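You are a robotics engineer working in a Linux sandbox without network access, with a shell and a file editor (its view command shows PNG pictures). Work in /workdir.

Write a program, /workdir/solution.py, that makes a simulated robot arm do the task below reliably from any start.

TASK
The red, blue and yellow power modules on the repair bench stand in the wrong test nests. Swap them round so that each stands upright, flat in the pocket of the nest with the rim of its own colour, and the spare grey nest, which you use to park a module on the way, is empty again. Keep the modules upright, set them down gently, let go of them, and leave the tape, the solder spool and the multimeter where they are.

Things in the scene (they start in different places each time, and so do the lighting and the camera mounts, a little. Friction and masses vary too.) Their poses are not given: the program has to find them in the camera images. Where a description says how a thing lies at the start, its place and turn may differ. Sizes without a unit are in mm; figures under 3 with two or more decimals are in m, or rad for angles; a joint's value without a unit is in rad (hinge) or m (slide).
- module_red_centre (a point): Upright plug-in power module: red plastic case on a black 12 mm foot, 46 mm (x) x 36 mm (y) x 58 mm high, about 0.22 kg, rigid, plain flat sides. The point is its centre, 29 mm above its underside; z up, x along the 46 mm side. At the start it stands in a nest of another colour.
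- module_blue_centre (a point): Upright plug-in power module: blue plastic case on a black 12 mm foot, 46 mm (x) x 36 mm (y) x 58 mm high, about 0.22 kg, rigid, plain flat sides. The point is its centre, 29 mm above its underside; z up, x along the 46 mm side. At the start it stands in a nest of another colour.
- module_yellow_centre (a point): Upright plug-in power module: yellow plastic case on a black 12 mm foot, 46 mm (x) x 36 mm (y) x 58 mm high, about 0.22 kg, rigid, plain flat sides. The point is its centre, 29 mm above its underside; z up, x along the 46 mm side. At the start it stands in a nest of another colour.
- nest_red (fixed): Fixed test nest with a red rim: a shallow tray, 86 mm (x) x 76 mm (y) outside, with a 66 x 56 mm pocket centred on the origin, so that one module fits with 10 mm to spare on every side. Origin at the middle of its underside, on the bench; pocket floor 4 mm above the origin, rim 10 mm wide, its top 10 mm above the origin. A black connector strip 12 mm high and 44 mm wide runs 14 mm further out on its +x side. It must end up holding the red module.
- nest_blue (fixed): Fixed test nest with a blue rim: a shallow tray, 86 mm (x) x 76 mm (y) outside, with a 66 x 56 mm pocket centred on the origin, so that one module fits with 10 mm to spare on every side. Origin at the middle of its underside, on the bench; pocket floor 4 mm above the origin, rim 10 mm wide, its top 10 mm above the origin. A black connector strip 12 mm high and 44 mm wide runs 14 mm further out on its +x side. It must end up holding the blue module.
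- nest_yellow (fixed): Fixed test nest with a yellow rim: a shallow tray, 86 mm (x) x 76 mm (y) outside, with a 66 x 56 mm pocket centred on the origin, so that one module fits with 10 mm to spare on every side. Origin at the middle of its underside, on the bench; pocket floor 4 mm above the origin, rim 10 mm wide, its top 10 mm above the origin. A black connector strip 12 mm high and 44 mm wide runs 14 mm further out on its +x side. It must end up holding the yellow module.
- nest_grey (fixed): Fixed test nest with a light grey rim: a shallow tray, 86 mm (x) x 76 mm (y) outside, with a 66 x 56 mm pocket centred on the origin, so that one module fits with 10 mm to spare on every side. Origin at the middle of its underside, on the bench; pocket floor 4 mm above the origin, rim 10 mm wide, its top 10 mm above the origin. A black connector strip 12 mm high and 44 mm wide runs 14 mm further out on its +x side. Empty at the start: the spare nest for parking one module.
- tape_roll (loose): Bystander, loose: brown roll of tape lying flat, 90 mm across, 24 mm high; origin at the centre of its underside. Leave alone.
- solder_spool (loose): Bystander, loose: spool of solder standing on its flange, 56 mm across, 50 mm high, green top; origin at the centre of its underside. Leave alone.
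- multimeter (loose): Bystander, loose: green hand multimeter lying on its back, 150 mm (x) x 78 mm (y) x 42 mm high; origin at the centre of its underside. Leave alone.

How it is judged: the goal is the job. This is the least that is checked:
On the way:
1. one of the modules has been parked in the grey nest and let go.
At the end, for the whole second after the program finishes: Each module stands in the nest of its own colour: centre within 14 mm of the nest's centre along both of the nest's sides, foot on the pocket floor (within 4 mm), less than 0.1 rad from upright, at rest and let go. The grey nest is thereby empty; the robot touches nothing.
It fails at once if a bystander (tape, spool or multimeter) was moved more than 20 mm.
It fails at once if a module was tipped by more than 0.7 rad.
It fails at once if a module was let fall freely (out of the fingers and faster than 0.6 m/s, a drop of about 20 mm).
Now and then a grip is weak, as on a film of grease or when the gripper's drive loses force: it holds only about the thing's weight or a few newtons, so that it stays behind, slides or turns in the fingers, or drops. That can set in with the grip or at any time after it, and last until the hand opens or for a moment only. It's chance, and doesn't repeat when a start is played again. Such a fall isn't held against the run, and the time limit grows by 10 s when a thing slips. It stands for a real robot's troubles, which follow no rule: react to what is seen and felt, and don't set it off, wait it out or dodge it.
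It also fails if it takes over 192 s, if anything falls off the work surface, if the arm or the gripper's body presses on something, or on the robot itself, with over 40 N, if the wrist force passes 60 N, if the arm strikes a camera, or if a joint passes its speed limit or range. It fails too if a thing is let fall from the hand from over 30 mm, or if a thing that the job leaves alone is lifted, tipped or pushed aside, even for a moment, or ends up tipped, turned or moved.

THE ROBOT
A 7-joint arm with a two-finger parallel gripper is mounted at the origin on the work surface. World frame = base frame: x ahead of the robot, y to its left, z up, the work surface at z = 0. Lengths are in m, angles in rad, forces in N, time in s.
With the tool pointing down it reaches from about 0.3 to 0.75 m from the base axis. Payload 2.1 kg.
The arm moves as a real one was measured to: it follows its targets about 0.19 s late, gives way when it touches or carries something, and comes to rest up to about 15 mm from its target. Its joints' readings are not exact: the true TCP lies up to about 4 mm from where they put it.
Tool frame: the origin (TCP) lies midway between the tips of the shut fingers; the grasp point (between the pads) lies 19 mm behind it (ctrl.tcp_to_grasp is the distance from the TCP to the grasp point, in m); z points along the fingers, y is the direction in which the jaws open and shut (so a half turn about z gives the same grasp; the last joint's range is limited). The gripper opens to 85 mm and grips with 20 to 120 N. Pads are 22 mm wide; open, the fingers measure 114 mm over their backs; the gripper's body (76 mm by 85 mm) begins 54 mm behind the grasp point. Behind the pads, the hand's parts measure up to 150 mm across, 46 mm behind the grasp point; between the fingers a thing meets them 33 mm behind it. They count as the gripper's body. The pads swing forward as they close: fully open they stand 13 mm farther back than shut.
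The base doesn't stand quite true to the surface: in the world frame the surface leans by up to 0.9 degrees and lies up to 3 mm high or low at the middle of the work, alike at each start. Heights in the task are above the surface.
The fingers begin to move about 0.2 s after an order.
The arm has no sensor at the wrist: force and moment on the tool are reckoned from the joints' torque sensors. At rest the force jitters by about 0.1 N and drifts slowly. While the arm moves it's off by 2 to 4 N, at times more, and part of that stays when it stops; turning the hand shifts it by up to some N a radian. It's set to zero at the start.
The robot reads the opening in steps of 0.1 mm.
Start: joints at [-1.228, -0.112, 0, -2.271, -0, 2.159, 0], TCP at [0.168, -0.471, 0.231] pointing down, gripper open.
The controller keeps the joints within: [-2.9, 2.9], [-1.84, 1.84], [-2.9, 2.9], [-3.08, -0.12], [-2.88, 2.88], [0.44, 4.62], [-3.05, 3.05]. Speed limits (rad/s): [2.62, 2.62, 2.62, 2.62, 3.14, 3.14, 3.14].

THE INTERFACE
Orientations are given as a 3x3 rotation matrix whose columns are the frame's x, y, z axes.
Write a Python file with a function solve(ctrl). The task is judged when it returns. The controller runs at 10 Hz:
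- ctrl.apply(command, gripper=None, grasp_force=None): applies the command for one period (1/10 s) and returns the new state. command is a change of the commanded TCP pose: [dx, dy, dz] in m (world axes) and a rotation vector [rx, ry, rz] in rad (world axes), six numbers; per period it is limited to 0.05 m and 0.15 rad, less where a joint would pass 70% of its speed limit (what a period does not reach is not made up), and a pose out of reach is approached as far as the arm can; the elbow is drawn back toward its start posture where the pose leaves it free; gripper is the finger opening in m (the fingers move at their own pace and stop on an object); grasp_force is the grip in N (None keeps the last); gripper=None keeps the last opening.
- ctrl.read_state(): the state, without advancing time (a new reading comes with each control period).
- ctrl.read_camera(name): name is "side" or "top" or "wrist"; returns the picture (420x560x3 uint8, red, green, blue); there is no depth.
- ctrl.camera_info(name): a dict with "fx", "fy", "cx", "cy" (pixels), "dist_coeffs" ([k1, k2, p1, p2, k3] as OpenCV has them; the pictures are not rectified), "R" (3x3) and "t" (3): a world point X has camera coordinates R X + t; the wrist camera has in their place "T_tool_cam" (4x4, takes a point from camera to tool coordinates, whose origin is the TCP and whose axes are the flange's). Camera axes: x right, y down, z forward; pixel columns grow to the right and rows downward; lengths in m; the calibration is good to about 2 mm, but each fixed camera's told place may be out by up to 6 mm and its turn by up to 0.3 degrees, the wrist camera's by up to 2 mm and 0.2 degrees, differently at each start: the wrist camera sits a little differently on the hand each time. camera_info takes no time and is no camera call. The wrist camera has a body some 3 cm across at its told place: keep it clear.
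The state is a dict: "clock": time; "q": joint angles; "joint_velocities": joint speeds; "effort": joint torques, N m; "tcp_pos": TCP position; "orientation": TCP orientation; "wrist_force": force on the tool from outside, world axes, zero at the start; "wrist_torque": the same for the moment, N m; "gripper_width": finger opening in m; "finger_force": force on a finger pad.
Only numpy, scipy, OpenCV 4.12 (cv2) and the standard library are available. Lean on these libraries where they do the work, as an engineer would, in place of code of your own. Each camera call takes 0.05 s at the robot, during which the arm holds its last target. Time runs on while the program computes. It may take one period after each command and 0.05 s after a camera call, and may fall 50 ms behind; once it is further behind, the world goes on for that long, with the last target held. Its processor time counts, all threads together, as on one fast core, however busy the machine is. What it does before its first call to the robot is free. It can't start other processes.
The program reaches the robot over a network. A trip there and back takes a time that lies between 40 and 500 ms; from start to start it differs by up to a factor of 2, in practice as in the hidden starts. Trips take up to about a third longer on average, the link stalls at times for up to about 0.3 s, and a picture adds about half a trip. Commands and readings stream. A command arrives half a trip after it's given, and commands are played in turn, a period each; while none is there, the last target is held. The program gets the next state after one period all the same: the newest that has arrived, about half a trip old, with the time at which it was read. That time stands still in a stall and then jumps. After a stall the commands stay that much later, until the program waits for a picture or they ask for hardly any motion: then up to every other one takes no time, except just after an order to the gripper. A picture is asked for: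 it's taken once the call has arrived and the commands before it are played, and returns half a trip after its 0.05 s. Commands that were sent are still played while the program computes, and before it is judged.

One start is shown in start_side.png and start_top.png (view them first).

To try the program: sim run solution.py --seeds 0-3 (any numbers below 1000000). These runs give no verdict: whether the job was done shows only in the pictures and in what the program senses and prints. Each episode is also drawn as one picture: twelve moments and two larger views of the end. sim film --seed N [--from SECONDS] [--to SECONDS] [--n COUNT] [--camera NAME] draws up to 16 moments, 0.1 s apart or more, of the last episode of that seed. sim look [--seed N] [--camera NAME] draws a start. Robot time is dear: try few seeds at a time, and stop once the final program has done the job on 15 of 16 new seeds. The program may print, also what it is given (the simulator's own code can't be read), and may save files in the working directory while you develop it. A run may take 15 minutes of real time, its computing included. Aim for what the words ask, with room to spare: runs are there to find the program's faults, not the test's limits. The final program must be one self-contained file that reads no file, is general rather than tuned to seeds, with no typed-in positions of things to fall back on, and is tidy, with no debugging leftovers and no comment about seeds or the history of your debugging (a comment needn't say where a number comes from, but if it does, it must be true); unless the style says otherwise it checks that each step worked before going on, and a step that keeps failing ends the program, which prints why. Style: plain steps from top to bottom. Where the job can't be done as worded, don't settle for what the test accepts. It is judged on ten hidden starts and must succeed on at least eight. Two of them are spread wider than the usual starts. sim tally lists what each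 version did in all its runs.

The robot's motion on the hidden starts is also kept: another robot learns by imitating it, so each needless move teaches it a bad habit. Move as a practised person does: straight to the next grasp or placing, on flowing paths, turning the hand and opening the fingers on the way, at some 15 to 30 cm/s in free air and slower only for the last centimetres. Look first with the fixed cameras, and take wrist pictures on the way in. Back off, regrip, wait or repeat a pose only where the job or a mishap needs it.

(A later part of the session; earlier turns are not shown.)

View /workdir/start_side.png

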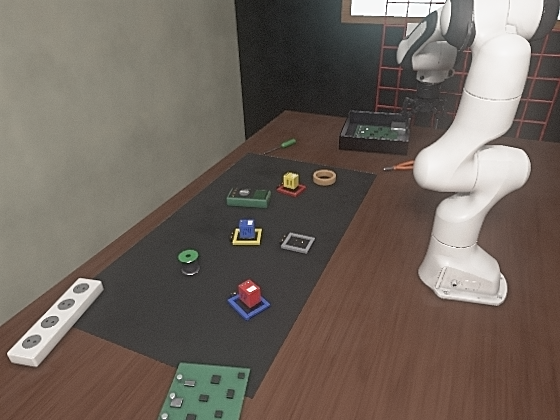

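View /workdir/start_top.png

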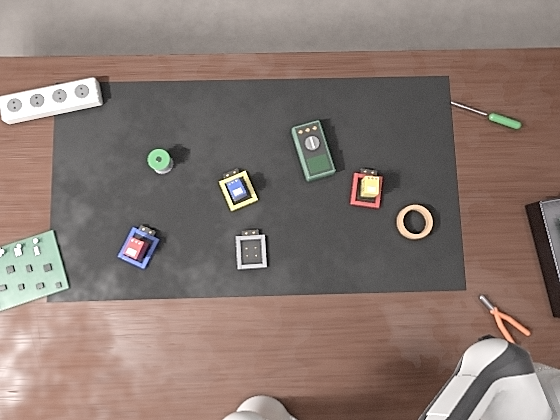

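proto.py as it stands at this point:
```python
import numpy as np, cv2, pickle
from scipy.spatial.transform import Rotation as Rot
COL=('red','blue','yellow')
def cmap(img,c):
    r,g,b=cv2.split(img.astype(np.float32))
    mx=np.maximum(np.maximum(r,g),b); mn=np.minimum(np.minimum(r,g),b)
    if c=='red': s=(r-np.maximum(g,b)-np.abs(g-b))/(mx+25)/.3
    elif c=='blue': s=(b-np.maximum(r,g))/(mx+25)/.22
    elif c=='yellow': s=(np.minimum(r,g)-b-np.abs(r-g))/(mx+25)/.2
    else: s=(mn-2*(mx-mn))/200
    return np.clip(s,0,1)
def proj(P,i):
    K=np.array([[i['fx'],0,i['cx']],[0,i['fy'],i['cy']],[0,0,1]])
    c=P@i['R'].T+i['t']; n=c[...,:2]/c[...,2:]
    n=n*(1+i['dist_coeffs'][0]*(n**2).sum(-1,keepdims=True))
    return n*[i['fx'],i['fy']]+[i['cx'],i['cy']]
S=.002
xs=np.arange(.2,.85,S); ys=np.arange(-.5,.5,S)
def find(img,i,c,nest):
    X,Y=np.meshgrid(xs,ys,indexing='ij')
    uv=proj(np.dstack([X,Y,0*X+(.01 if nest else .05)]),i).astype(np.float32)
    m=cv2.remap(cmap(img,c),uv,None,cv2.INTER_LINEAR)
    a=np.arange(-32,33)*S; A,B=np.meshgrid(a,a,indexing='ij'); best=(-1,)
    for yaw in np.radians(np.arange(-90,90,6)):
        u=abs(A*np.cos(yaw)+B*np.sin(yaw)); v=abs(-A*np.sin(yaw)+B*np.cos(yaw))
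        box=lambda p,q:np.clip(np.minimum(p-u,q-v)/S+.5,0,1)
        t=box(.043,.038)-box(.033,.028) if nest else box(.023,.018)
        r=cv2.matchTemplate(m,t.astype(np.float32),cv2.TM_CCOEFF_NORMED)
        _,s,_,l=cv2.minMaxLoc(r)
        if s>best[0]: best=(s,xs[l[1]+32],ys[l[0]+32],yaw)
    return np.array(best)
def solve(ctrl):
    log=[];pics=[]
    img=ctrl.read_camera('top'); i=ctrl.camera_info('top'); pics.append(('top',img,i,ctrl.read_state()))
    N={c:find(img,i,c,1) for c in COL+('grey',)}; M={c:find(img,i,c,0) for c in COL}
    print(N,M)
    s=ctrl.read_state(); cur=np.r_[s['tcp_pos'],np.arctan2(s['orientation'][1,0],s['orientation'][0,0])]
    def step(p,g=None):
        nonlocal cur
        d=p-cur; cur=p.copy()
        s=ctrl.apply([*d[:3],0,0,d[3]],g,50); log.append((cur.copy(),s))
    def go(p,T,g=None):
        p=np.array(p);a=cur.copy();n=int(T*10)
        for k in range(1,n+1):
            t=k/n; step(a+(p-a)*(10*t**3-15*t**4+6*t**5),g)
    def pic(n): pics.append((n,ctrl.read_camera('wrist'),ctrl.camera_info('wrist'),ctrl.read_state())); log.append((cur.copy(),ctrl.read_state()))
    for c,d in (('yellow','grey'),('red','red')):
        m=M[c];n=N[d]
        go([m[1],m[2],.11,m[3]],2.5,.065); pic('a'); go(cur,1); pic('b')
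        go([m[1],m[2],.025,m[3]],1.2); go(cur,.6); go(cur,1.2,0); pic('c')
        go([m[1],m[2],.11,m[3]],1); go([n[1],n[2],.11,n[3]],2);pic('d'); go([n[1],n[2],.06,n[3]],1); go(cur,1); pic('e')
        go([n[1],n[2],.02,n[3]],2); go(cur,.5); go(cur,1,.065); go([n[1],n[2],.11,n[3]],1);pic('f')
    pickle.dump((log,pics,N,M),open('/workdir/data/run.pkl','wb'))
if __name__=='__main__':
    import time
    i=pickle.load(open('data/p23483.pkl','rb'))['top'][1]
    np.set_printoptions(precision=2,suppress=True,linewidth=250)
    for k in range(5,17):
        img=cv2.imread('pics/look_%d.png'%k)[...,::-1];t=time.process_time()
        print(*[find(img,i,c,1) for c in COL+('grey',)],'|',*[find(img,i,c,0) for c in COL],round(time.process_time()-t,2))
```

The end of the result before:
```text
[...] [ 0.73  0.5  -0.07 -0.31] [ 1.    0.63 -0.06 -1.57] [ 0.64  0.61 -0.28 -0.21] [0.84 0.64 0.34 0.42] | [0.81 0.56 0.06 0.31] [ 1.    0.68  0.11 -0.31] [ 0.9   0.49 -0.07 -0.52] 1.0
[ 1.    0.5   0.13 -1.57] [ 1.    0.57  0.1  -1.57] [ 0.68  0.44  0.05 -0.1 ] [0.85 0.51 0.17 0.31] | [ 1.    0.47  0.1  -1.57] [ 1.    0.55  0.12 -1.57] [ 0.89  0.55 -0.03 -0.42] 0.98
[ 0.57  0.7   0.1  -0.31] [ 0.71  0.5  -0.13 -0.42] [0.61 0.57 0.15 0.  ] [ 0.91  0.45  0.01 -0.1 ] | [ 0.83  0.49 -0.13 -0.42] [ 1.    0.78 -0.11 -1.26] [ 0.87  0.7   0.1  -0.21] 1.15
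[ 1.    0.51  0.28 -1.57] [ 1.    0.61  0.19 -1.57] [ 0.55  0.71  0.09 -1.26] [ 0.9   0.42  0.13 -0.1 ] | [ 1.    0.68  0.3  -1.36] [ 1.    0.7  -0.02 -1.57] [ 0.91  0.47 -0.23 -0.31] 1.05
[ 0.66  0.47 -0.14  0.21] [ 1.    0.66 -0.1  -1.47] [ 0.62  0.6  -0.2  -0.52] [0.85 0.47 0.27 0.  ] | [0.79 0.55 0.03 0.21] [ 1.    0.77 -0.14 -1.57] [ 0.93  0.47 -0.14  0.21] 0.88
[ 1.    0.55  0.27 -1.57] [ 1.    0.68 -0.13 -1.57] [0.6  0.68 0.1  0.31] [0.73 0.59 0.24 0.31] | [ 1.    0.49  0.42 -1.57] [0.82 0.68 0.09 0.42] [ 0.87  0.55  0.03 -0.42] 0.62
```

```bash
cd /workdir; python3 - <<'E'
s=open('proto.py').read()
s=s.replace("r=cv2.matchTemplate(m,t.astype(np.float32),cv2.TM_CCOEFF_NORMED)","o=(box(.053,.048) if nest else box(.035,.03))-t; t=t/t.sum()-o/o.sum()\n        r=cv2.matchTemplate(m,t.astype(np.float32),cv2.TM_CCORR)")
s=s.replace("return np.clip(s,0,1)","return np.clip(s,0,1)*np.clip(mx/200,0,1)")
open('proto.py','w').write(s)
E
python3 proto.py; sim run proto.py --seeds 1
```

```text
[ 0.59  0.62 -0.29 -0.42] [ 0.59  0.63  0.13 -0.31] [ 0.43  0.58  0.26 -0.1 ] [ 0.68  0.4  -0.1  -0.21] | [ 0.58  0.62  0.13 -0.21] [0.52 0.58 0.25 0.  ] [ 0.49  0.62 -0.29 -0.52] 0.73
[ 0.56  0.39  0.33 -0.21] [ 0.63  0.54 -0.16 -0.42] [ 0.39  0.51 -0.31 -0.31] [0.57 0.59 0.2  0.31] | [ 0.56  0.54 -0.16 -0.52] [ 0.56  0.51 -0.31  1.47] [0.57 0.39 0.33 1.15] 0.84
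[ 0.56  0.69  0.09 -0.1 ] [ 0.65  0.46 -0.15 -0.21] [0.41 0.46 0.38 0.31] [ 0.63  0.43 -0.27  0.21] | [ 0.57  0.46 -0.15 -0.31] [0.5  0.46 0.37 0.52] [ 0.69  0.68  0.1  -0.21] 0.83
[ 0.56  0.58  0.14 -0.31] [ 0.69  0.54 -0.08  0.31] [ 0.52  0.39 -0.28 -0.21] [0.59 0.51 0.27 0.  ] | [ 0.6   0.53 -0.08  0.21] [ 0.56  0.4  -0.28  1.47] [ 0.64  0.58  0.15 -0.31] 0.79
[0.66 0.59 0.07 0.21] [ 0.7   0.47 -0.04 -0.21] [ 0.49  0.52  0.18 -0.31] [ 0.66  0.38 -0.19 -0.1 ] | [ 0.57  0.46 -0.04 -0.21] [ 0.51  0.52  0.18 -0.21] [0.6  0.59 0.07 0.21] 0.75
[ 0.61  0.55 -0.25  0.31] [ 0.7   0.41 -0.1   0.42] [ 0.38  0.48  0.34 -0.42] [ 0.65  0.66 -0.02  0.31] | [ 0.57  0.41 -0.1   0.42] [0.42 0.49 0.33 0.21] [ 0.57  0.55 -0.25  0.  ] 0.77
[ 0.69  0.5  -0.07 -0.42] [0.7  0.57 0.06 0.31] [ 0.64  0.61 -0.28 -0.21] [0.6  0.64 0.34 0.42] | [0.59 0.56 0.06 0.31] [ 0.58  0.6  -0.28 -0.31] [ 0.7   0.49 -0.07 -0.42] 0.81
[ 0.66  0.56 -0.03 -0.52] [ 0.59  0.59 -0.29 -0.42] [0.7  0.43 0.04 0.  ] [0.65 0.51 0.17 0.31] | [ 0.55  0.59 -0.28 -0.42] [0.6  0.43 0.04 0.  ] [ 0.75  0.55 -0.03 -0.52] 0.86
[ 0.47  0.7   0.1  -0.31] [ 0.7   0.5  -0.13 -0.42] [0.5  0.57 0.14 0.  ] [ 0.71  0.45  0.01 -0.1 ] | [ 0.58  0.49 -0.13 -0.42] [0.57 0.57 0.14 0.1 ] [ 0.64  0.7   0.1  -0.31] 0.83
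[ 0.67  0.47 -0.24 -0.21] [ 0.67  0.55  0.06 -0.52] [0.41 0.71 0.09 0.31] [ 0.65  0.42  0.13 -0.1 ] | [ 0.57  0.55  0.06 -0.42] [0.48 0.71 0.09 0.42] [ 0.65  0.47 -0.23 -0.31] 0.88
[ 0.7   0.47 -0.14  0.31] [0.62 0.55 0.04 0.21] [ 0.5   0.6  -0.2  -0.52] [0.65 0.47 0.27 0.  ] | [0.59 0.55 0.03 0.21] [ 0.57  0.6  -0.2  -0.52] [ 0.56  0.47 -0.14  0.21] 0.68
[ 0.61  0.55  0.03 -0.52] [ 0.62  0.61 -0.25 -0.21] [0.36 0.68 0.09 0.31] [0.44 0.59 0.24 0.31] | [ 0.54  0.6  -0.24 -0.1 ] [0.41 0.68 0.09 0.42] [ 0.59  0.55  0.03 -0.42] 0.8
seed 1: ran (40.34 s, 0.33 s of it while the program computed)
  peaks (forces smoothed over 0.04 s; joint_speed as a share of its limit): {'wrist_N': 11.4, 'joint_speed': 0.55}
  printed:
    {'red': array([ 0.69142497,  0.378     , -0.2       ,  0.41887902]), 'blue': array([ 0.71126163,  0.564     ,  0.134     , -0.10471976]), 'yellow': array([ 0.54453641,  0.534     , -0.06      ,  0.        ]), 'grey': array([0.62698901, 0.366     , 0.35      , 0.        ])} {'red': array([ 0.55292451,  0.558     ,  0.132     , -0.10471976]), 'blue': array([ 0.5667659 ,  0.532     , -0.06      ,  0.10471976]), 'yellow': array([ 0.64568561,  0.378     , -0.2       ,  0.52359878])}
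seed 1 drawn, picture: /workdir/pics/film_3_1.png
1 run
```

```bash
cd /workdir; cp data/run.pkl data/run1.pkl; python3 - <<'E'
import pickle,cv2,numpy as np
from scipy.spatial.transform import Rotation as Rot
np.set_printoptions(precision=1,suppress=True,linewidth=200)
log,pics,N,M=pickle.load(open('data/run1.pkl','rb'))
I=[p[1][...,::-1] for p in pics[1:]]
cv2.imwrite('m.png',np.vstack([np.hstack(I[i:i+3]) for i in range(0,12,3)]))
for k,(c,s) in enumerate(log[:200]):
    Rc=Rot.from_euler('z',c[3]).as_matrix()@np.diag([1,-1,-1])
    print('%.2f'%s['clock'],c[:3]*1e3,(s['tcp_pos']-c[:3])*1e3,Rot.from_matrix(s['orientation']@Rc.T).as_rotvec()*57.3,s['wrist_force'],'%.1f %.0f'%(s['gripper_width']*1e3,s['finger_force']))
E
```

View /workdir/m.png

```text
0.73 [ 168.1 -470.5  230.5] [-0.1 -0.2  0.1] [ 0.1  0.  -0.1] [-0.1  0.1  0. ] 85.5 0
0.78 [ 168.9 -469.5  230. ] [-1.  -1.2  0.5] [ 0.1  0.  -0.5] [-0.1  0.1 -0. ] 85.5 0
0.91 [ 171.  -466.8  228.8] [-3.  -3.9  1.7] [ 0.1  0.  -1.4] [-0.   0.1 -0.1] 85.5 0
1.00 [ 174.7 -462.1  226.7] [-6.7 -8.6  3.8] [ 0.1  0.  -3.2] [-0.1  0.1  0.1] 85.5 0
1.14 [ 180.2 -455.   223.6] [-12.2 -15.7   7. ] [ 0.1  0.  -5.8] [-0.1  0.  -0.1] 80.9 0
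1.16 [ 187.6 -445.5  219.3] [-19.6 -25.2  11.2] [ 0.1  0.  -9.4] [-0.1  0.   0. ] 78.7 0
1.34 [ 196.9 -433.4  213.9] [-28.  -35.8  15.5] [  0.2   0.1 -13.5] [-0.4 -0.7  1.5] 64.9 0
1.43 [ 208.  -419.1  207.6] [-37.1 -47.8  20.3] [  0.4   0.2 -18. ] [-0.3 -0.1  1.3] 64.9 0
1.54 [ 220.7 -402.8  200.3] [-45.3 -59.2  24.2] [  0.7   0.5 -22.2] [0.8 0.2 1.3] 64.9 0
1.58 [ 234.7 -384.8  192.3] [-57.  -75.1  30.6] [  0.7   0.6 -27.9] [0.5 0.5 0.4] 64.9 0
1.74 [ 249.6 -365.5  183.7] [-59.7 -82.1  31. ] [  0.9   0.9 -29.7] [-0.3 -0.3  0.6] 64.9 0
1.84 [ 265.1 -345.5  174.8] [-64.9 -90.6  33.9] [  0.9   1.1 -32.6] [-0.8  0.5 -0.5] 64.9 0
1.92 [ 280.9 -325.2  165.8] [ -71.8 -100.5   38. ] [  0.8   1.2 -36.2] [ 0.7 -0.5  1.1] 64.9 0
2.04 [ 296.4 -305.2  156.8] [ -70.8 -100.2   38. ] [  0.6   1.4 -36.1] [0.1 1.8 0.1] 64.9 0
2.13 [ 311.3 -285.9  148.3] [ -72.6 -102.7   39.3] [  0.4   1.6 -37.1] [ 0.1  1.5 -0.2] 64.9 0
2.24 [ 325.3 -267.9  140.2] [-70.  -99.2  38.3] [  0.3   1.6 -36.1] [2.  2.8 0.6] 64.9 0
2.32 [ 338.  -251.6  133. ] [-70.9 -99.9  39. ] [  0.2   1.6 -36.7] [0.2 2.8 0. ] 64.9 0
2.42 [ 349.1 -237.3  126.6] [-65.1 -91.4  35.8] [  0.1   1.5 -33.9] [1.1 3.5 0.7] 64.9 0
2.52 [ 358.4 -225.2  121.2] [-60.6 -84.2  33.4] [  0.    1.5 -31.7] [1.3 3.6 0. ] 64.9 0
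2.59 [ 365.8 -215.7  117. ] [-57.6 -78.5  32. ] [ -0.1   1.4 -29.9] [ 1.7  5.  -1.1] 64.9 0
2.73 [ 371.3 -208.6  113.8] [-45.2 -58.6  26.4] [ -0.3   1.2 -23. ] [ 0.2  5.5 -1.2] 64.9 0
2.83 [ 375.  -203.9  111.7] [-37.6 -46.8  22.9] [ -0.4   1.1 -18.8] [ 0.7  6.1 -0.1] 64.9 0
2.92 [ 377.  -201.2  110.5] [-31.2 -37.3  19.4] [ -0.5   1.  -15.4] [ 0.1  4.9 -1. ] 64.9 0
3.01 [ 377.9 -200.2  110.1] [-23.8 -27.   15. ] [ -0.4   0.9 -11.6] [0.3 5.9 0.8] 64.9 0
3.13 [ 378. -200.  110.] [-15.1 -15.1   9.3] [-0.3  0.9 -7.2] [1.2 6.8 0.2] 64.9 0
3.70 [ 378. -200.  110.] [-4.   1.8  0.3] [-0.   0.8 -0.9] [ 1.1  7.  -0.6] 64.9 0
3.81 [ 378. -200.  110.] [-4.1  1.5  0.3] [-0.   0.8 -0.9] [ 0.8  7.7 -1.1] 64.9 0
3.89 [ 378. -200.  110.] [-4.1  1.3  0.3] [-0.   0.8 -0.8] [ 1.   7.6 -0.8] 64.9 0
4.01 [ 378. -200.  110.] [-4.2  1.3  0.3] [-0.   0.8 -0.8] [ 0.9  7.8 -0.8] 64.9 0
4.11 [ 378. -200.  110.] [-4.2  1.3  0.3] [-0.   0.8 -0.8] [ 1.1  7.8 -0.8] 64.9 0
4.21 [ 378. -200.  110.] [-4.1  1.3  0.4] [-0.   0.7 -0.8] [ 0.9  7.6 -1. ] 64.9 0
4.31 [ 378. -200.  110.] [-4.1  1.4  0.4] [-0.   0.7 -0.8] [ 0.8  7.7 -0.9] 64.9 0
4.40 [ 378. -200.  110.] [-4.   1.4  0.5] [ 0.   0.7 -0.9] [ 0.4  7.7 -1.1] 64.9 0
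4.50 [ 378. -200.  110.] [-3.9  1.5  0.5] [ 0.1  0.7 -0.9] [ 0.5  7.4 -1. ] 64.9 0
4.61 [ 378. -200.  110.] [-3.9  1.6  0.5] [ 0.1  0.7 -0.9] [ 0.3  7.5 -1.2] 64.9 0
4.67 [ 378. -200.  110.] [-3.8  1.7  0.6] [ 0.1  0.6 -0.9] [ 0.2  7.4 -1.1] 64.9 0
5.20 [ 378. -200.  110.] [-3.5  2.1  0.7] [ 0.2  0.6 -0.9] [ 0.4  7.4 -0.5] 64.9 0
5.32 [ 378.  -200.   109.6] [-3.5  2.1  1.2] [ 0.2  0.6 -0.9] [ 0.4  7.5 -0.3] 64.9 0
5.39 [ 378. -200.  107.] [-3.5  2.1  3.8] [ 0.2  0.6 -0.9] [ 0.4  7.5 -0.4] 64.9 0
5.49 [ 378.  -200.   101.2] [-3.5  2.1  9.5] [ 0.2  0.6 -0.9] [ 0.4  7.5 -0.5] 64.9 0
5.60 [ 378.  -200.    92.2] [-3.5  2.1 18.6] [ 0.2  0.6 -0.9] [ 0.2  7.5 -0.2] 64.9 0
5.71 [ 378.  -200.    80.5] [-3.4  2.1 30. ] [ 0.2  0.5 -0.9] [ 0.2  7.4 -0.1] 64.9 0
5.82 [ 378.  -200.    67.5] [-2.9  2.  42. ] [ 0.3  0.5 -0.9] [0.2 6.9 0.4] 64.9 0
5.90 [ 378.  -200.    54.5] [-2.1  1.9 52.8] [ 0.3  0.4 -0.9] [-0.4  7.5  0.9] 64.9 0
6.01 [ 378.  -200.    42.8] [-1.3  1.9 58.6] [ 0.3  0.2 -0.9] [-1.   6.8  1.1] 64.9 0
6.11 [ 378.  -200.    33.8] [-1.1  2.  59.7] [ 0.4  0.2 -0.9] [0.3 7.  0.5] 64.9 0
6.19 [ 378. -200.   28.] [-1.2  2.1 56.8] [ 0.4  0.1 -0.8] [-0.5  6.6  0.2] 64.9 0
6.30 [ 378.  -200.    25.4] [-1.8  2.3 47. ] [ 0.5  0.1 -0.7] [-1.   7.5  0.2] 64.9 0
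6.40 [ 378. -200.   25.] [-2.1  2.1 35.7] [ 0.6  0.2 -0.5] [-1.   6.6  1.4] 64.9 0
6.50 [ 378. -200.   25.] [-2.3  1.9 24.1] [ 0.6  0.2 -0.3] [2.2 5.6 0.6] 64.9 0
6.59 [ 378. -200.   25.] [-2.7  1.8 14.8] [ 0.6  0.2 -0.2] [2.5 6.3 0.7] 64.9 0
6.71 [ 378. -200.   25.] [-3.1  1.7  6.4] [ 0.6  0.1 -0.1] [1.  6.5 1.9] 64.9 0
6.80 [ 378. -200.   25.] [-3.3  1.6  2.9] [ 0.6  0.1 -0.1] [2.1 6.  1.5] 65.1 0
6.92 [ 378. -200.   25.] [-3.3  1.6  1.5] [ 0.6  0.1 -0. ] [1.8 6.7 1.3] 64.9 0
7.01 [ 378. -200.   25.] [-3.3  1.6  1.5] [ 0.6  0.1 -0. ] [2.  6.6 1.7] 64.9 0
7.09 [ 378. -200.   25.] [-3.3  1.6  1.5] [ 0.6  0.1 -0. ] [1.9 6.6 1.5] 64.9 0
7.22 [ 378. -200.   25.] [-3.3  1.6  1.5] [ 0.6  0.1 -0. ] [1.9 6.7 1.7] 64.9 0
7.28 [ 378. -200.   25.] [-3.3  1.6  1.5] [ 0.6  0.1 -0. ] [1.9 6.5 1.5] 64.9 0
7.40 [ 378. -200.   25.] [-3.3  1.6  1.5] [0.5 0.1 0. ] [1.9 6.5 1.6] 64.9 0
7.50 [ 378. -200.   25.] [-3.3  1.6  1.5] [0.5 0.1 0. ] [1.6 6.6 1.7] 64.9 0
7.60 [ 378. -200.   25.] [-3.   1.1  1.7] [0.5 0.1 0. ] [1.7 6.2 1.8] 55.6 1
7.69 [ 378. -200.   25.] [-2.6  0.5  1.9] [ 0.4  0.  -0. ] [2.2 6.1 1.4] 41.9 1
7.81 [ 378. -200.   25.] [-2.  -0.6  2.3] [ 0.3 -0.1 -0.1] [-2.2  8.7 15.2] 35.5 53
7.89 [ 378. -200.   25.] [-2.  -0.6  2.3] [ 0.3 -0.1 -0.1] [1.6 6.1 3. ] 35.5 51
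8.02 [ 378. -200.   25.] [-2.  -0.6  2.3] [ 0.3 -0.1 -0.1] [1.4 6.2 4.2] 35.5 51
8.11 [ 378. -200.   25.] [-2.  -0.6  2.3] [ 0.3 -0.1 -0.1] [1.3 6.3 4.5] 35.5 51
8.21 [ 378. -200.   25.] [-2.  -0.6  2.3] [ 0.3 -0.1 -0.1] [1.1 6.4 4.9] 35.5 51
8.76 [ 378. -200.   25.] [-2.  -0.6  2.3] [ 0.3 -0.  -0. ] [0.4 6.7 6.6] 35.5 52
8.86 [ 378.  -200.    25.7] [-2.  -0.6  1.6] [ 0.2 -0.  -0. ] [0.3 6.7 6.5] 35.5 52
8.96 [ 378.  -200.    29.9] [-2.  -0.6 -2.6] [ 0.2 -0.  -0. ] [0.3 6.8 6.5] 35.5 52
9.03 [ 378.  -200.    38.9] [ -2.   -0.6 -11.6] [ 0.2 -0.  -0. ] [0.4 6.7 6.6] 35.5 52
9.07 [ 378. -200.   52.] [ -2.   -0.6 -24.7] [ 0.2 -0.  -0. ] [0.3 6.7 6.6] 35.5 52
9.23 [ 378.  -200.    67.5] [ -2.   -0.6 -40.2] [ 0.2 -0.  -0. ] [0.5 6.7 5.5] 35.5 52
9.33 [ 378. -200.   83.] [ -1.9  -0.6 -55.6] [ 0.2 -0.  -0. ] [1.4 6.4 1.3] 35.5 51
9.44 [ 378.  -200.    96.1] [ -1.7  -0.3 -68.5] [ 0.2 -0.   0. ] [ 1.7  6.3 -1.7] 35.5 51
9.53 [ 378.  -200.   105.1] [ -1.5  -0.1 -75.8] [0.2 0.  0.1] [ 1.6  6.2 -3.1] 35.5 51
9.64 [ 378.  -200.   109.3] [ -1.4  -0.2 -73.9] [0.3 0.2 0.1] [ 1.1  6.5 -3.3] 35.5 51
9.76 [ 378. -200.  110.] [ -0.8  -0.6 -62. ] [0.3 0.4 0.2] [ 0.1  6.7 -3.5] 35.5 51
9.82 [ 378.  -199.4  110. ] [ -0.1  -1.7 -53.7] [0.2 0.5 0.3] [-0.5  6.4 -3.5] 35.5 51
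9.95 [ 377.9 -195.3  110. ] [  1.2  -7.  -33.1] [-0.   0.4  0.5] [ 0.5  5.5 -4.2] 35.5 51
10.03 [ 377.7 -185.4  110. ] [  1.6 -17.3 -22.1] [-0.2  0.3  1.1] [ 1.1  6.  -2.7] 35.5 51
10.13 [ 377.3 -168.1  110. ] [  1.7 -34.6 -12.8] [-0.3  0.1  2. ] [ 1.5  5.8 -1.8] 35.5 51
10.24 [ 376.8 -143.1  110. ] [  2.1 -59.6  -8. ] [-0.4  0.1  3.4] [ 1.8  5.7 -3.2] 35.5 51
10.35 [ 376.  -110.3  110. ] [  2.7 -91.7  -7.4] [-0.4  0.2  5.3] [ 1.7  5.  -3.5] 35.5 51
10.46 [375.2 -70.7 110. ] [   3.6 -128.8   -8.1] [-0.3  0.3  7.4] [ 2.2  5.1 -2.2] 35.5 51
10.55 [374.2 -25.4 110. ] [   4.6 -168.    -9.4] [-0.2  0.5  9.5] [ 0.9  4.9 -3. ] 35.5 51
10.64 [373.1  23.8 110. ] [   6.2 -204.9  -10.8] [ 0.   0.7 11.4] [ 0.5  3.6 -3. ] 35.5 51
10.75 [372.  75. 110.] [   8.9 -231.3  -11.9] [ 0.3  0.9 13. ] [ 1.   3.  -3.2] 35.5 51
10.86 [370.9 126.2 110. ] [  12.1 -246.8  -12. ] [ 0.5  1.  14.1] [ 2.4  5.5 -2.3] 35.5 51
10.93 [369.8 175.4 110. ] [  14.2 -269.2  -11.7] [ 0.6  1.  15.6] [ 0.6  3.3 -4.9] 35.5 51
11.03 [368.8 220.7 110. ] [  15.8 -264.9  -10.6] [ 0.7  0.9 15.8] [ 1.8  5.3 -3.2] 35.5 51
11.16 [368.  260.3 110. ] [  14.9 -241.8   -8.9] [ 0.5  0.7 15. ] [ 2.1  4.8 -1.4] 35.5 51
11.26 [367.2 293.1 110. ] [  11.3 -224.3   -7.7] [ 0.2  0.5 14.2] [ 2.6  5.2 -3. ] 35.5 51
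11.36 [366.7 318.1 110. ] [   5.3 -202.    -6.4] [-0.4  0.1 12.9] [ 2.9  5.  -4.4] 35.5 51
11.46 [366.3 335.4 110. ] [   0.2 -173.    -3.7] [-0.5 -0.5 11. ] [ 1.4  5.2 -1.6] 35.5 51
11.56 [366.1 345.3 110. ] [  -3.9 -139.2   -0.8] [-0.5 -1.   9. ] [ 0.7  6.3 -2.7] 35.5 51
11.65 [366.  349.4 110. ] [  -6.7 -107.5    1.2] [-0.5 -1.3  7.2] [ 1.7  4.5 -2.8] 35.5 51
11.75 [366. 350. 110.] [ -8.5 -74.6   2.2] [-0.3 -1.4  5.3] [ 1.3  6.9 -3.8] 35.5 51
12.26 [366. 350. 110.] [-6.4 -5.8 -5.6] [0.8 0.3 0.6] [ 1.6  4.4 -2.3] 35.5 51
12.29 [366.  350.  109.6] [-6.  -5.7 -5.5] [0.8 0.4 0.6] [ 1.4  4.5 -1.7] 35.5 51
12.47 [366.  350.  107.1] [-4.9 -6.2 -3.6] [0.8 0.5 0.4] [ 1.1  4.1 -1.3] 35.5 51
12.55 [366.  350.  101.8] [-4.8 -6.2  1.7] [0.8 0.5 0.4] [ 1.   4.3 -1.2] 35.5 51
12.67 [366.  350.   94.1] [-4.8 -6.1  9.5] [0.8 0.5 0.4] [ 0.8  4.7 -0.9] 35.5 51
12.77 [366. 350.  85.] [-4.7 -6.4 18.3] [0.7 0.4 0.4] [ 0.3  4.7 -0.9] 35.5 51
12.86 [366.  350.   75.9] [-4.8 -6.9 26.6] [0.6 0.5 0.4] [ 0.9  5.  -0.9] 35.5 51
12.96 [366.  350.   68.2] [-5.4 -7.7 32.1] [0.4 0.6 0.4] [ 1.9  5.2 -1.1] 35.5 51
13.05 [366.  350.   62.9] [-6.4 -9.  33.5] [-0.   0.8  0.4] [ 1.7  4.6 -0.7] 35.5 51
13.14 [366.  350.   60.4] [-6.7 -9.6 30.4] [-0.2  0.9  0.4] [ 1.6  4.3 -1.6] 35.5 51
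13.22 [366. 350.  60.] [-7.  -9.8 25.8] [-0.3  1.1  0.4] [ 0.9  4.5 -1.1] 35.5 51
13.30 [366. 350.  60.] [-6.8 -9.7 19.8] [-0.3  1.1  0.4] [ 1.9  5.6 -1.4] 35.5 51
13.43 [366. 350.  60.] [-6.5 -9.7 10.2] [-0.3  1.2  0.3] [ 2.6  4.7 -1.5] 35.5 51
13.53 [366. 350.  60.] [-6.8 -9.8  2.6] [-0.3  1.3  0.3] [ 2.8  5.2 -1.9] 35.5 51
13.61 [366. 350.  60.] [-7.1 -9.8 -1.4] [-0.3  1.4  0.3] [ 2.3  5.  -2.8] 35.5 51
13.71 [366. 350.  60.] [-7.3 -9.9 -4.5] [-0.3  1.5  0.3] [ 2.3  5.5 -2.8] 35.5 51
13.87 [366. 350.  60.] [ -6.8 -10.   -5.6] [-0.5  1.3  0.4] [ 2.4  6.  -3.3] 35.5 51
13.96 [366. 350.  60.] [ -6.5 -10.   -5.8] [-0.6  1.2  0.4] [ 1.8  5.9 -3.4] 35.5 51
14.06 [366. 350.  60.] [ -6.  -10.1  -6. ] [-0.6  1.1  0.4] [ 2.   6.1 -3.3] 35.5 51
14.16 [366. 350.  60.] [ -5.6 -10.3  -6.2] [-0.7  1.   0.5] [ 1.8  6.  -3. ] 35.5 51
14.24 [366. 350.  60.] [ -5.3 -10.5  -6.4] [-0.8  0.9  0.5] [ 2.2  6.3 -3. ] 35.5 51
14.78 [366. 350.  60.] [ -4.4 -10.7  -7.4] [-1.1  0.6  0.3] [ 1.4  6.  -3.2] 35.5 51
14.85 [366. 350.  60.] [ -4.4 -10.6  -7.3] [-1.1  0.6  0.3] [ 1.4  6.3 -3.2] 35.5 51
14.98 [366.  350.   59.7] [ -4.4 -10.5  -7. ] [-1.1  0.6  0.3] [ 1.4  6.2 -3.2] 35.5 51
15.05 [366.  350.   58.9] [ -4.3 -10.5  -6.3] [-1.1  0.6  0.3] [ 1.1  6.2 -3.3] 35.5 51
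15.18 [366.  350.   57.7] [ -4.2 -10.6  -5.1] [-1.1  0.6  0.3] [ 1.3  5.8 -3. ] 35.5 51
15.28 [366.  350.   55.9] [ -4.1 -10.7  -3.3] [-1.1  0.6  0.2] [ 1.1  5.9 -3.7] 35.5 51
15.37 [366.  350.   53.5] [ -4.1 -10.8  -1.1] [-1.2  0.6  0.1] [ 1.4  5.7 -3.2] 35.5 51
15.48 [366.  350.   50.6] [ -4.1 -10.7   1.6] [-1.2  0.6  0. ] [ 1.4  5.5 -3.3] 35.5 51
15.53 [366.  350.   47.3] [ -4.1 -10.6   4.8] [-1.2  0.5 -0. ] [ 1.4  5.5 -3.6] 35.5 51
15.68 [366.  350.   43.7] [ -3.8 -10.4   8.2] [-1.2  0.4 -0.1] [ 1.1  5.4 -3.6] 35.5 51
15.78 [366. 350.  40.] [ -3.6 -10.3  11.4] [-1.2  0.4 -0.1] [ 0.7  5.5 -3.7] 35.5 51
15.88 [366.  350.   36.3] [ -3.4 -10.2  13.7] [-1.2  0.3 -0.1] [ 0.2  5.2 -3.3] 35.5 51
15.95 [366.  350.   32.7] [ -3.4 -10.1  15.4] [-1.2  0.3 -0.1] [ 0.2  5.2 -3.1] 35.5 51
16.05 [366.  350.   29.4] [ -3.5 -10.1  15.5] [-1.2  0.3 -0.1] [-0.2  4.9 -2. ] 35.5 51
16.10 [366.  350.   26.5] [ -3.5 -10.2  16.5] [-1.2  0.3 -0.1] [ 0.5  3.9 -1.6] 35.5 51
16.24 [366.  350.   24.1] [ -3.8 -10.3  13.4] [-1.1  0.4 -0.1] [ 0.6  4.6 -1.5] 35.5 51
16.30 [366.  350.   22.3] [ -3.9 -10.3  12.9] [-1.1  0.4 -0.1] [ 0.8  5.3 -2. ] 35.5 51
16.46 [366.  350.   21.1] [ -4.2 -10.5   8.3] [-1.1  0.4 -0.1] [ 1.4  4.5 -2. ] 35.5 51
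16.57 [366.  350.   20.3] [ -4.4 -10.7   5.3] [-1.1  0.5 -0.1] [ 1.2  4.9 -1.8] 35.5 51
16.67 [366. 350.  20.] [ -4.6 -10.8   3. ] [-1.1  0.5 -0.2] [ 0.4  5.2 -1.3] 35.5 51
16.77 [366. 350.  20.] [ -4.1 -10.3   2.3] [-1.1  0.4 -0.2] [0.  4.1 1. ] 35.5 51
16.88 [366. 350.  20.] [ -3.9 -10.    2.2] [-1.   0.3 -0.3] [-0.2  4.   1.6] 35.5 51
16.98 [366. 350.  20.] [-3.8 -9.9  2.2] [-1.   0.2 -0.3] [-0.5  3.9  1.7] 35.5 51
17.08 [366. 350.  20.] [-3.7 -9.8  2.1] [-1.   0.2 -0.4] [-0.5  3.7  2.3] 35.5 51
17.15 [366. 350.  20.] [-3.7 -9.7  2.1] [-1.   0.2 -0.4] [-0.6  4.   2.8] 35.5 51
17.23 [366. 350.  20.] [-3.7 -9.6  2.1] [-1.   0.2 -0.5] [-0.7  4.   3.3] 35.5 51
17.36 [366. 350.  20.] [-3.6 -9.5  2.1] [-1.   0.2 -0.5] [-0.6  3.8  3.7] 35.5 51
17.46 [366. 350.  20.] [-3.6 -9.4  2. ] [-1.   0.1 -0.5] [-0.7  3.7  4.2] 35.5 51
17.52 [366. 350.  20.] [-3.5 -9.4  2. ] [-1.   0.1 -0.5] [-0.8  3.5  4.5] 35.5 51
17.62 [366. 350.  20.] [-3.5 -9.3  2. ] [-1.   0.1 -0.6] [-1.   3.7  4.8] 35.5 51
17.77 [366. 350.  20.] [-3.4 -9.3  2. ] [-1.   0.1 -0.6] [0.1 5.  0.8] 36.0 18
17.87 [366. 350.  20.] [-3.4 -9.2  1.7] [-0.9  0.1 -0.5] [0.7 5.3 1.6] 48.7 0
17.95 [366. 350.  20.] [-3.3 -9.2  1.5] [-0.9  0.1 -0.5] [0.4 5.3 1.4] 61.0 0
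18.08 [366. 350.  20.] [-3.2 -9.1  1.4] [-0.9  0.1 -0.5] [0.3 5.2 1.3] 64.9 0
18.18 [366. 350.  20.] [-3.2 -9.1  1.4] [-0.9  0.1 -0.5] [0.4 5.  1.4] 64.9 0
18.26 [366. 350.  20.] [-3.2 -9.1  1.4] [-0.9  0.1 -0.5] [0.5 5.  1.4] 64.9 0
18.34 [366.  350.   20.8] [-3.2 -9.1  0.6] [-0.9  0.1 -0.5] [0.4 5.1 1.5] 64.9 0
18.47 [366.  350.   25.2] [-3.2 -9.1 -3.9] [-0.9  0.1 -0.5] [0.3 4.9 1.7] 64.9 0
18.54 [366.  350.   34.7] [ -3.2  -9.1 -13.4] [-0.9  0.1 -0.5] [0.3 5.  1.5] 64.9 0
18.67 [366.  350.   48.6] [ -3.2  -9.1 -27.3] [-0.9  0.1 -0.5] [0.3 4.9 1.5] 64.9 0
18.76 [366. 350.  65.] [ -3.3  -9.1 -43.8] [-0.9  0.1 -0.5] [0.4 4.7 1.4] 64.9 0
18.88 [366.  350.   81.4] [ -3.2  -8.9 -60.1] [-0.9  0.1 -0.5] [0.4 4.5 1.3] 64.9 0
18.97 [366.  350.   95.3] [ -2.5  -8.1 -73.4] [-0.8  0.1 -0.5] [0.7 3.7 0.7] 64.9 0
19.08 [366.  350.  104.8] [ -0.2  -5.7 -78.8] [-0.4 -0.2 -0.5] [ 1.2  3.1 -1. ] 64.9 0
19.18 [366.  350.  109.2] [  1.6  -4.2 -74.5] [-0.3 -0.3 -0.6] [ 1.2  4.5 -0.7] 64.9 0
19.20 [366. 350. 110.] [  1.9  -4.  -73.3] [-0.3 -0.3 -0.6] [ 1.8  4.3 -0.7] 64.9 0
19.82 [366. 350. 110.] [ 4.5 -2.5 -2.9] [-0.2 -1.  -0.6] [ 0.5  4.  -0.9] 64.9 0
19.91 [366.1 349.9 110. ] [ 4.2 -2.7 -3. ] [-0.2 -0.9 -0.6] [ 0.9  3.8 -1.5] 64.9 0
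19.98 [366.9 349.  110. ] [ 3.4 -2.  -3.1] [-0.2 -0.9 -0.5] [ 0.9  3.9 -1.3] 64.9 0
20.12 [368.7 346.9 110. ] [ 1.5  0.  -3.1] [-0.3 -0.9 -0.5] [ 0.7  3.8 -1.3] 64.9 0
20.23 [372.1 343.1 110. ] [-1.8  3.8 -3.1] [-0.3 -0.9 -0.4] [ 0.8  3.9 -1.2] 64.9 0
20.27 [377.1 337.4 110. ] [-6.8  9.5 -3.1] [-0.3 -0.9 -0.2] [ 0.7  3.9 -1.3] 64.9 0
20.42 [383.9 329.7 110. ] [-13.4  16.9  -3.1] [-0.3 -0.9 -0. ] [ 0.9  4.2 -1.6] 64.9 0
20.52 [392.4 320.  110. ] [-21.   25.7  -3.1] [-0.3 -0.9  0.2] [ 1.   4.1 -0.6] 64.9 0
20.62 [402.6 308.5 110. ] [-29.3  35.1  -3.1] [-0.3 -0.9  0.5] [ 1.   3.2 -0. ] 64.9 0
20.73 [414.2 295.3 110. ] [-37.6  44.7  -3.1] [-0.3 -0.9  0.8] [-0.   3.7  1.4] 64.9 0
20.81 [426.9 280.8 110. ] [-46.6  55.   -3.2] [-0.3 -0.9  1.1] [0.8 3.7 0.8] 64.9 0
20.88 [440.6 265.3 110. ] [-55.9  65.5  -3.2] [-0.4 -0.9  1.3] [ 0.4  4.9 -1.4] 64.9 0
20.94 [454.8 249.2 110. ] [-66.   76.7  -3.2] [-0.4 -0.9  1.7] [ 0.7  6.5 -0. ] 64.9 0
21.12 [469.2 232.8 110. ] [-64.2  72.7  -3.2] [-0.5 -0.9  1.6] [ 0.9  4.7 -0.2] 64.9 0
21.23 [483.4 216.7 110. ] [-66.8  72.8  -3.2] [-0.5 -0.9  1.6] [ 1.8  5.2 -0.1] 64.9 0
21.32 [497.1 201.2 110. ] [-69.9  73.6  -2.7] [-0.5 -0.9  1.6] [0.9 5.7 1. ] 64.9 0
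21.42 [509.8 186.7 110. ] [-70.1  71.6  -1.5] [-0.5 -1.   1.5] [1.5 5.7 0.7] 64.9 0
21.51 [521.4 173.5 110. ] [-69.6  69.5  -0.4] [-0.4 -1.1  1.5] [ 1.1  5.9 -0.3] 64.9 0
21.58 [531.6 162.  110. ] [-69.5  68.6   0.3] [-0.4 -1.1  1.4] [2.8 5.1 0.2] 64.9 0
21.72 [540.1 152.3 110. ] [-60.   56.5   0.9] [-0.5 -1.1  1.1] [ 1.   5.7 -0.4] 64.9 0
21.82 [546.9 144.6 110. ] [-52.6  47.4   1. ] [-0.5 -1.1  0.9] [1.4 5.9 1.1] 64.9 0
21.88 [551.9 138.9 110. ] [-50.3  44.6   0.9] [-0.5 -1.1  0.8] [1.2 5.  0.3] 64.9 0
22.02 [555.3 135.1 110. ] [-37.5  29.7   0.7] [-0.6 -1.1  0.4] [ 2.5  4.5 -1. ] 64.9 0
22.12 [557.1 133.  110. ] [-30.3  21.5   0.5] [-0.6 -1.1  0.2] [ 1.6  4.9 -0.1] 64.9 0
22.21 [557.9 132.1 110. ] [-23.2  13.7   0.3] [-0.6 -1.  -0.1] [ 1.3  4.  -0.3] 64.9 0
22.32 [558. 132. 110.] [-15.2   5.3  -0. ] [-0.7 -1.  -0.3] [1.9 4.8 0.2] 64.9 0
22.77 [558. 132. 110.] [-2.7 -6.8 -1.2] [-0.8 -0.9 -0.6] [1.3 5.7 0.8] 64.9 0
22.82 [558. 132. 110.] [-2.6 -6.7 -1.2] [-0.8 -0.9 -0.6] [1.4 5.5 0.9] 64.9 0
22.99 [558. 132. 110.] [-2.6 -6.  -1.2] [-0.8 -0.9 -0.6] [1.3 5.8 1.2] 64.9 0
23.11 [558. 132. 110.] [-2.6 -5.9 -1.2] [-0.8 -0.9 -0.5] [1.2 6.1 1.4] 64.9 0
23.19 [558. 132. 110.] [-2.6 -5.9 -1.2] [-0.8 -0.9 -0.5] [1.2 6.1 1.3] 64.9 0
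23.28 [558. 132. 110.] [-2.6 -5.8 -1.2] [-0.8 -0.9 -0.5] [1.1 6.1 1.5] 64.9 0
23.40 [558. 132. 110.] [-2.7 -5.6 -1.3] [-0.7 -0.9 -0.5] [1.3 5.7 1.2] 64.9 0
23.50 [558. 132. 110.] [-2.7 -5.4 -1.3] [-0.7 -0.8 -0.6] [1.2 6.  1.5] 64.9 0
23.59 [558. 132. 110.] [-2.7 -5.3 -1.3] [-0.6 -0.8 -0.6] [1.5 6.1 1.3] 64.9 0
```

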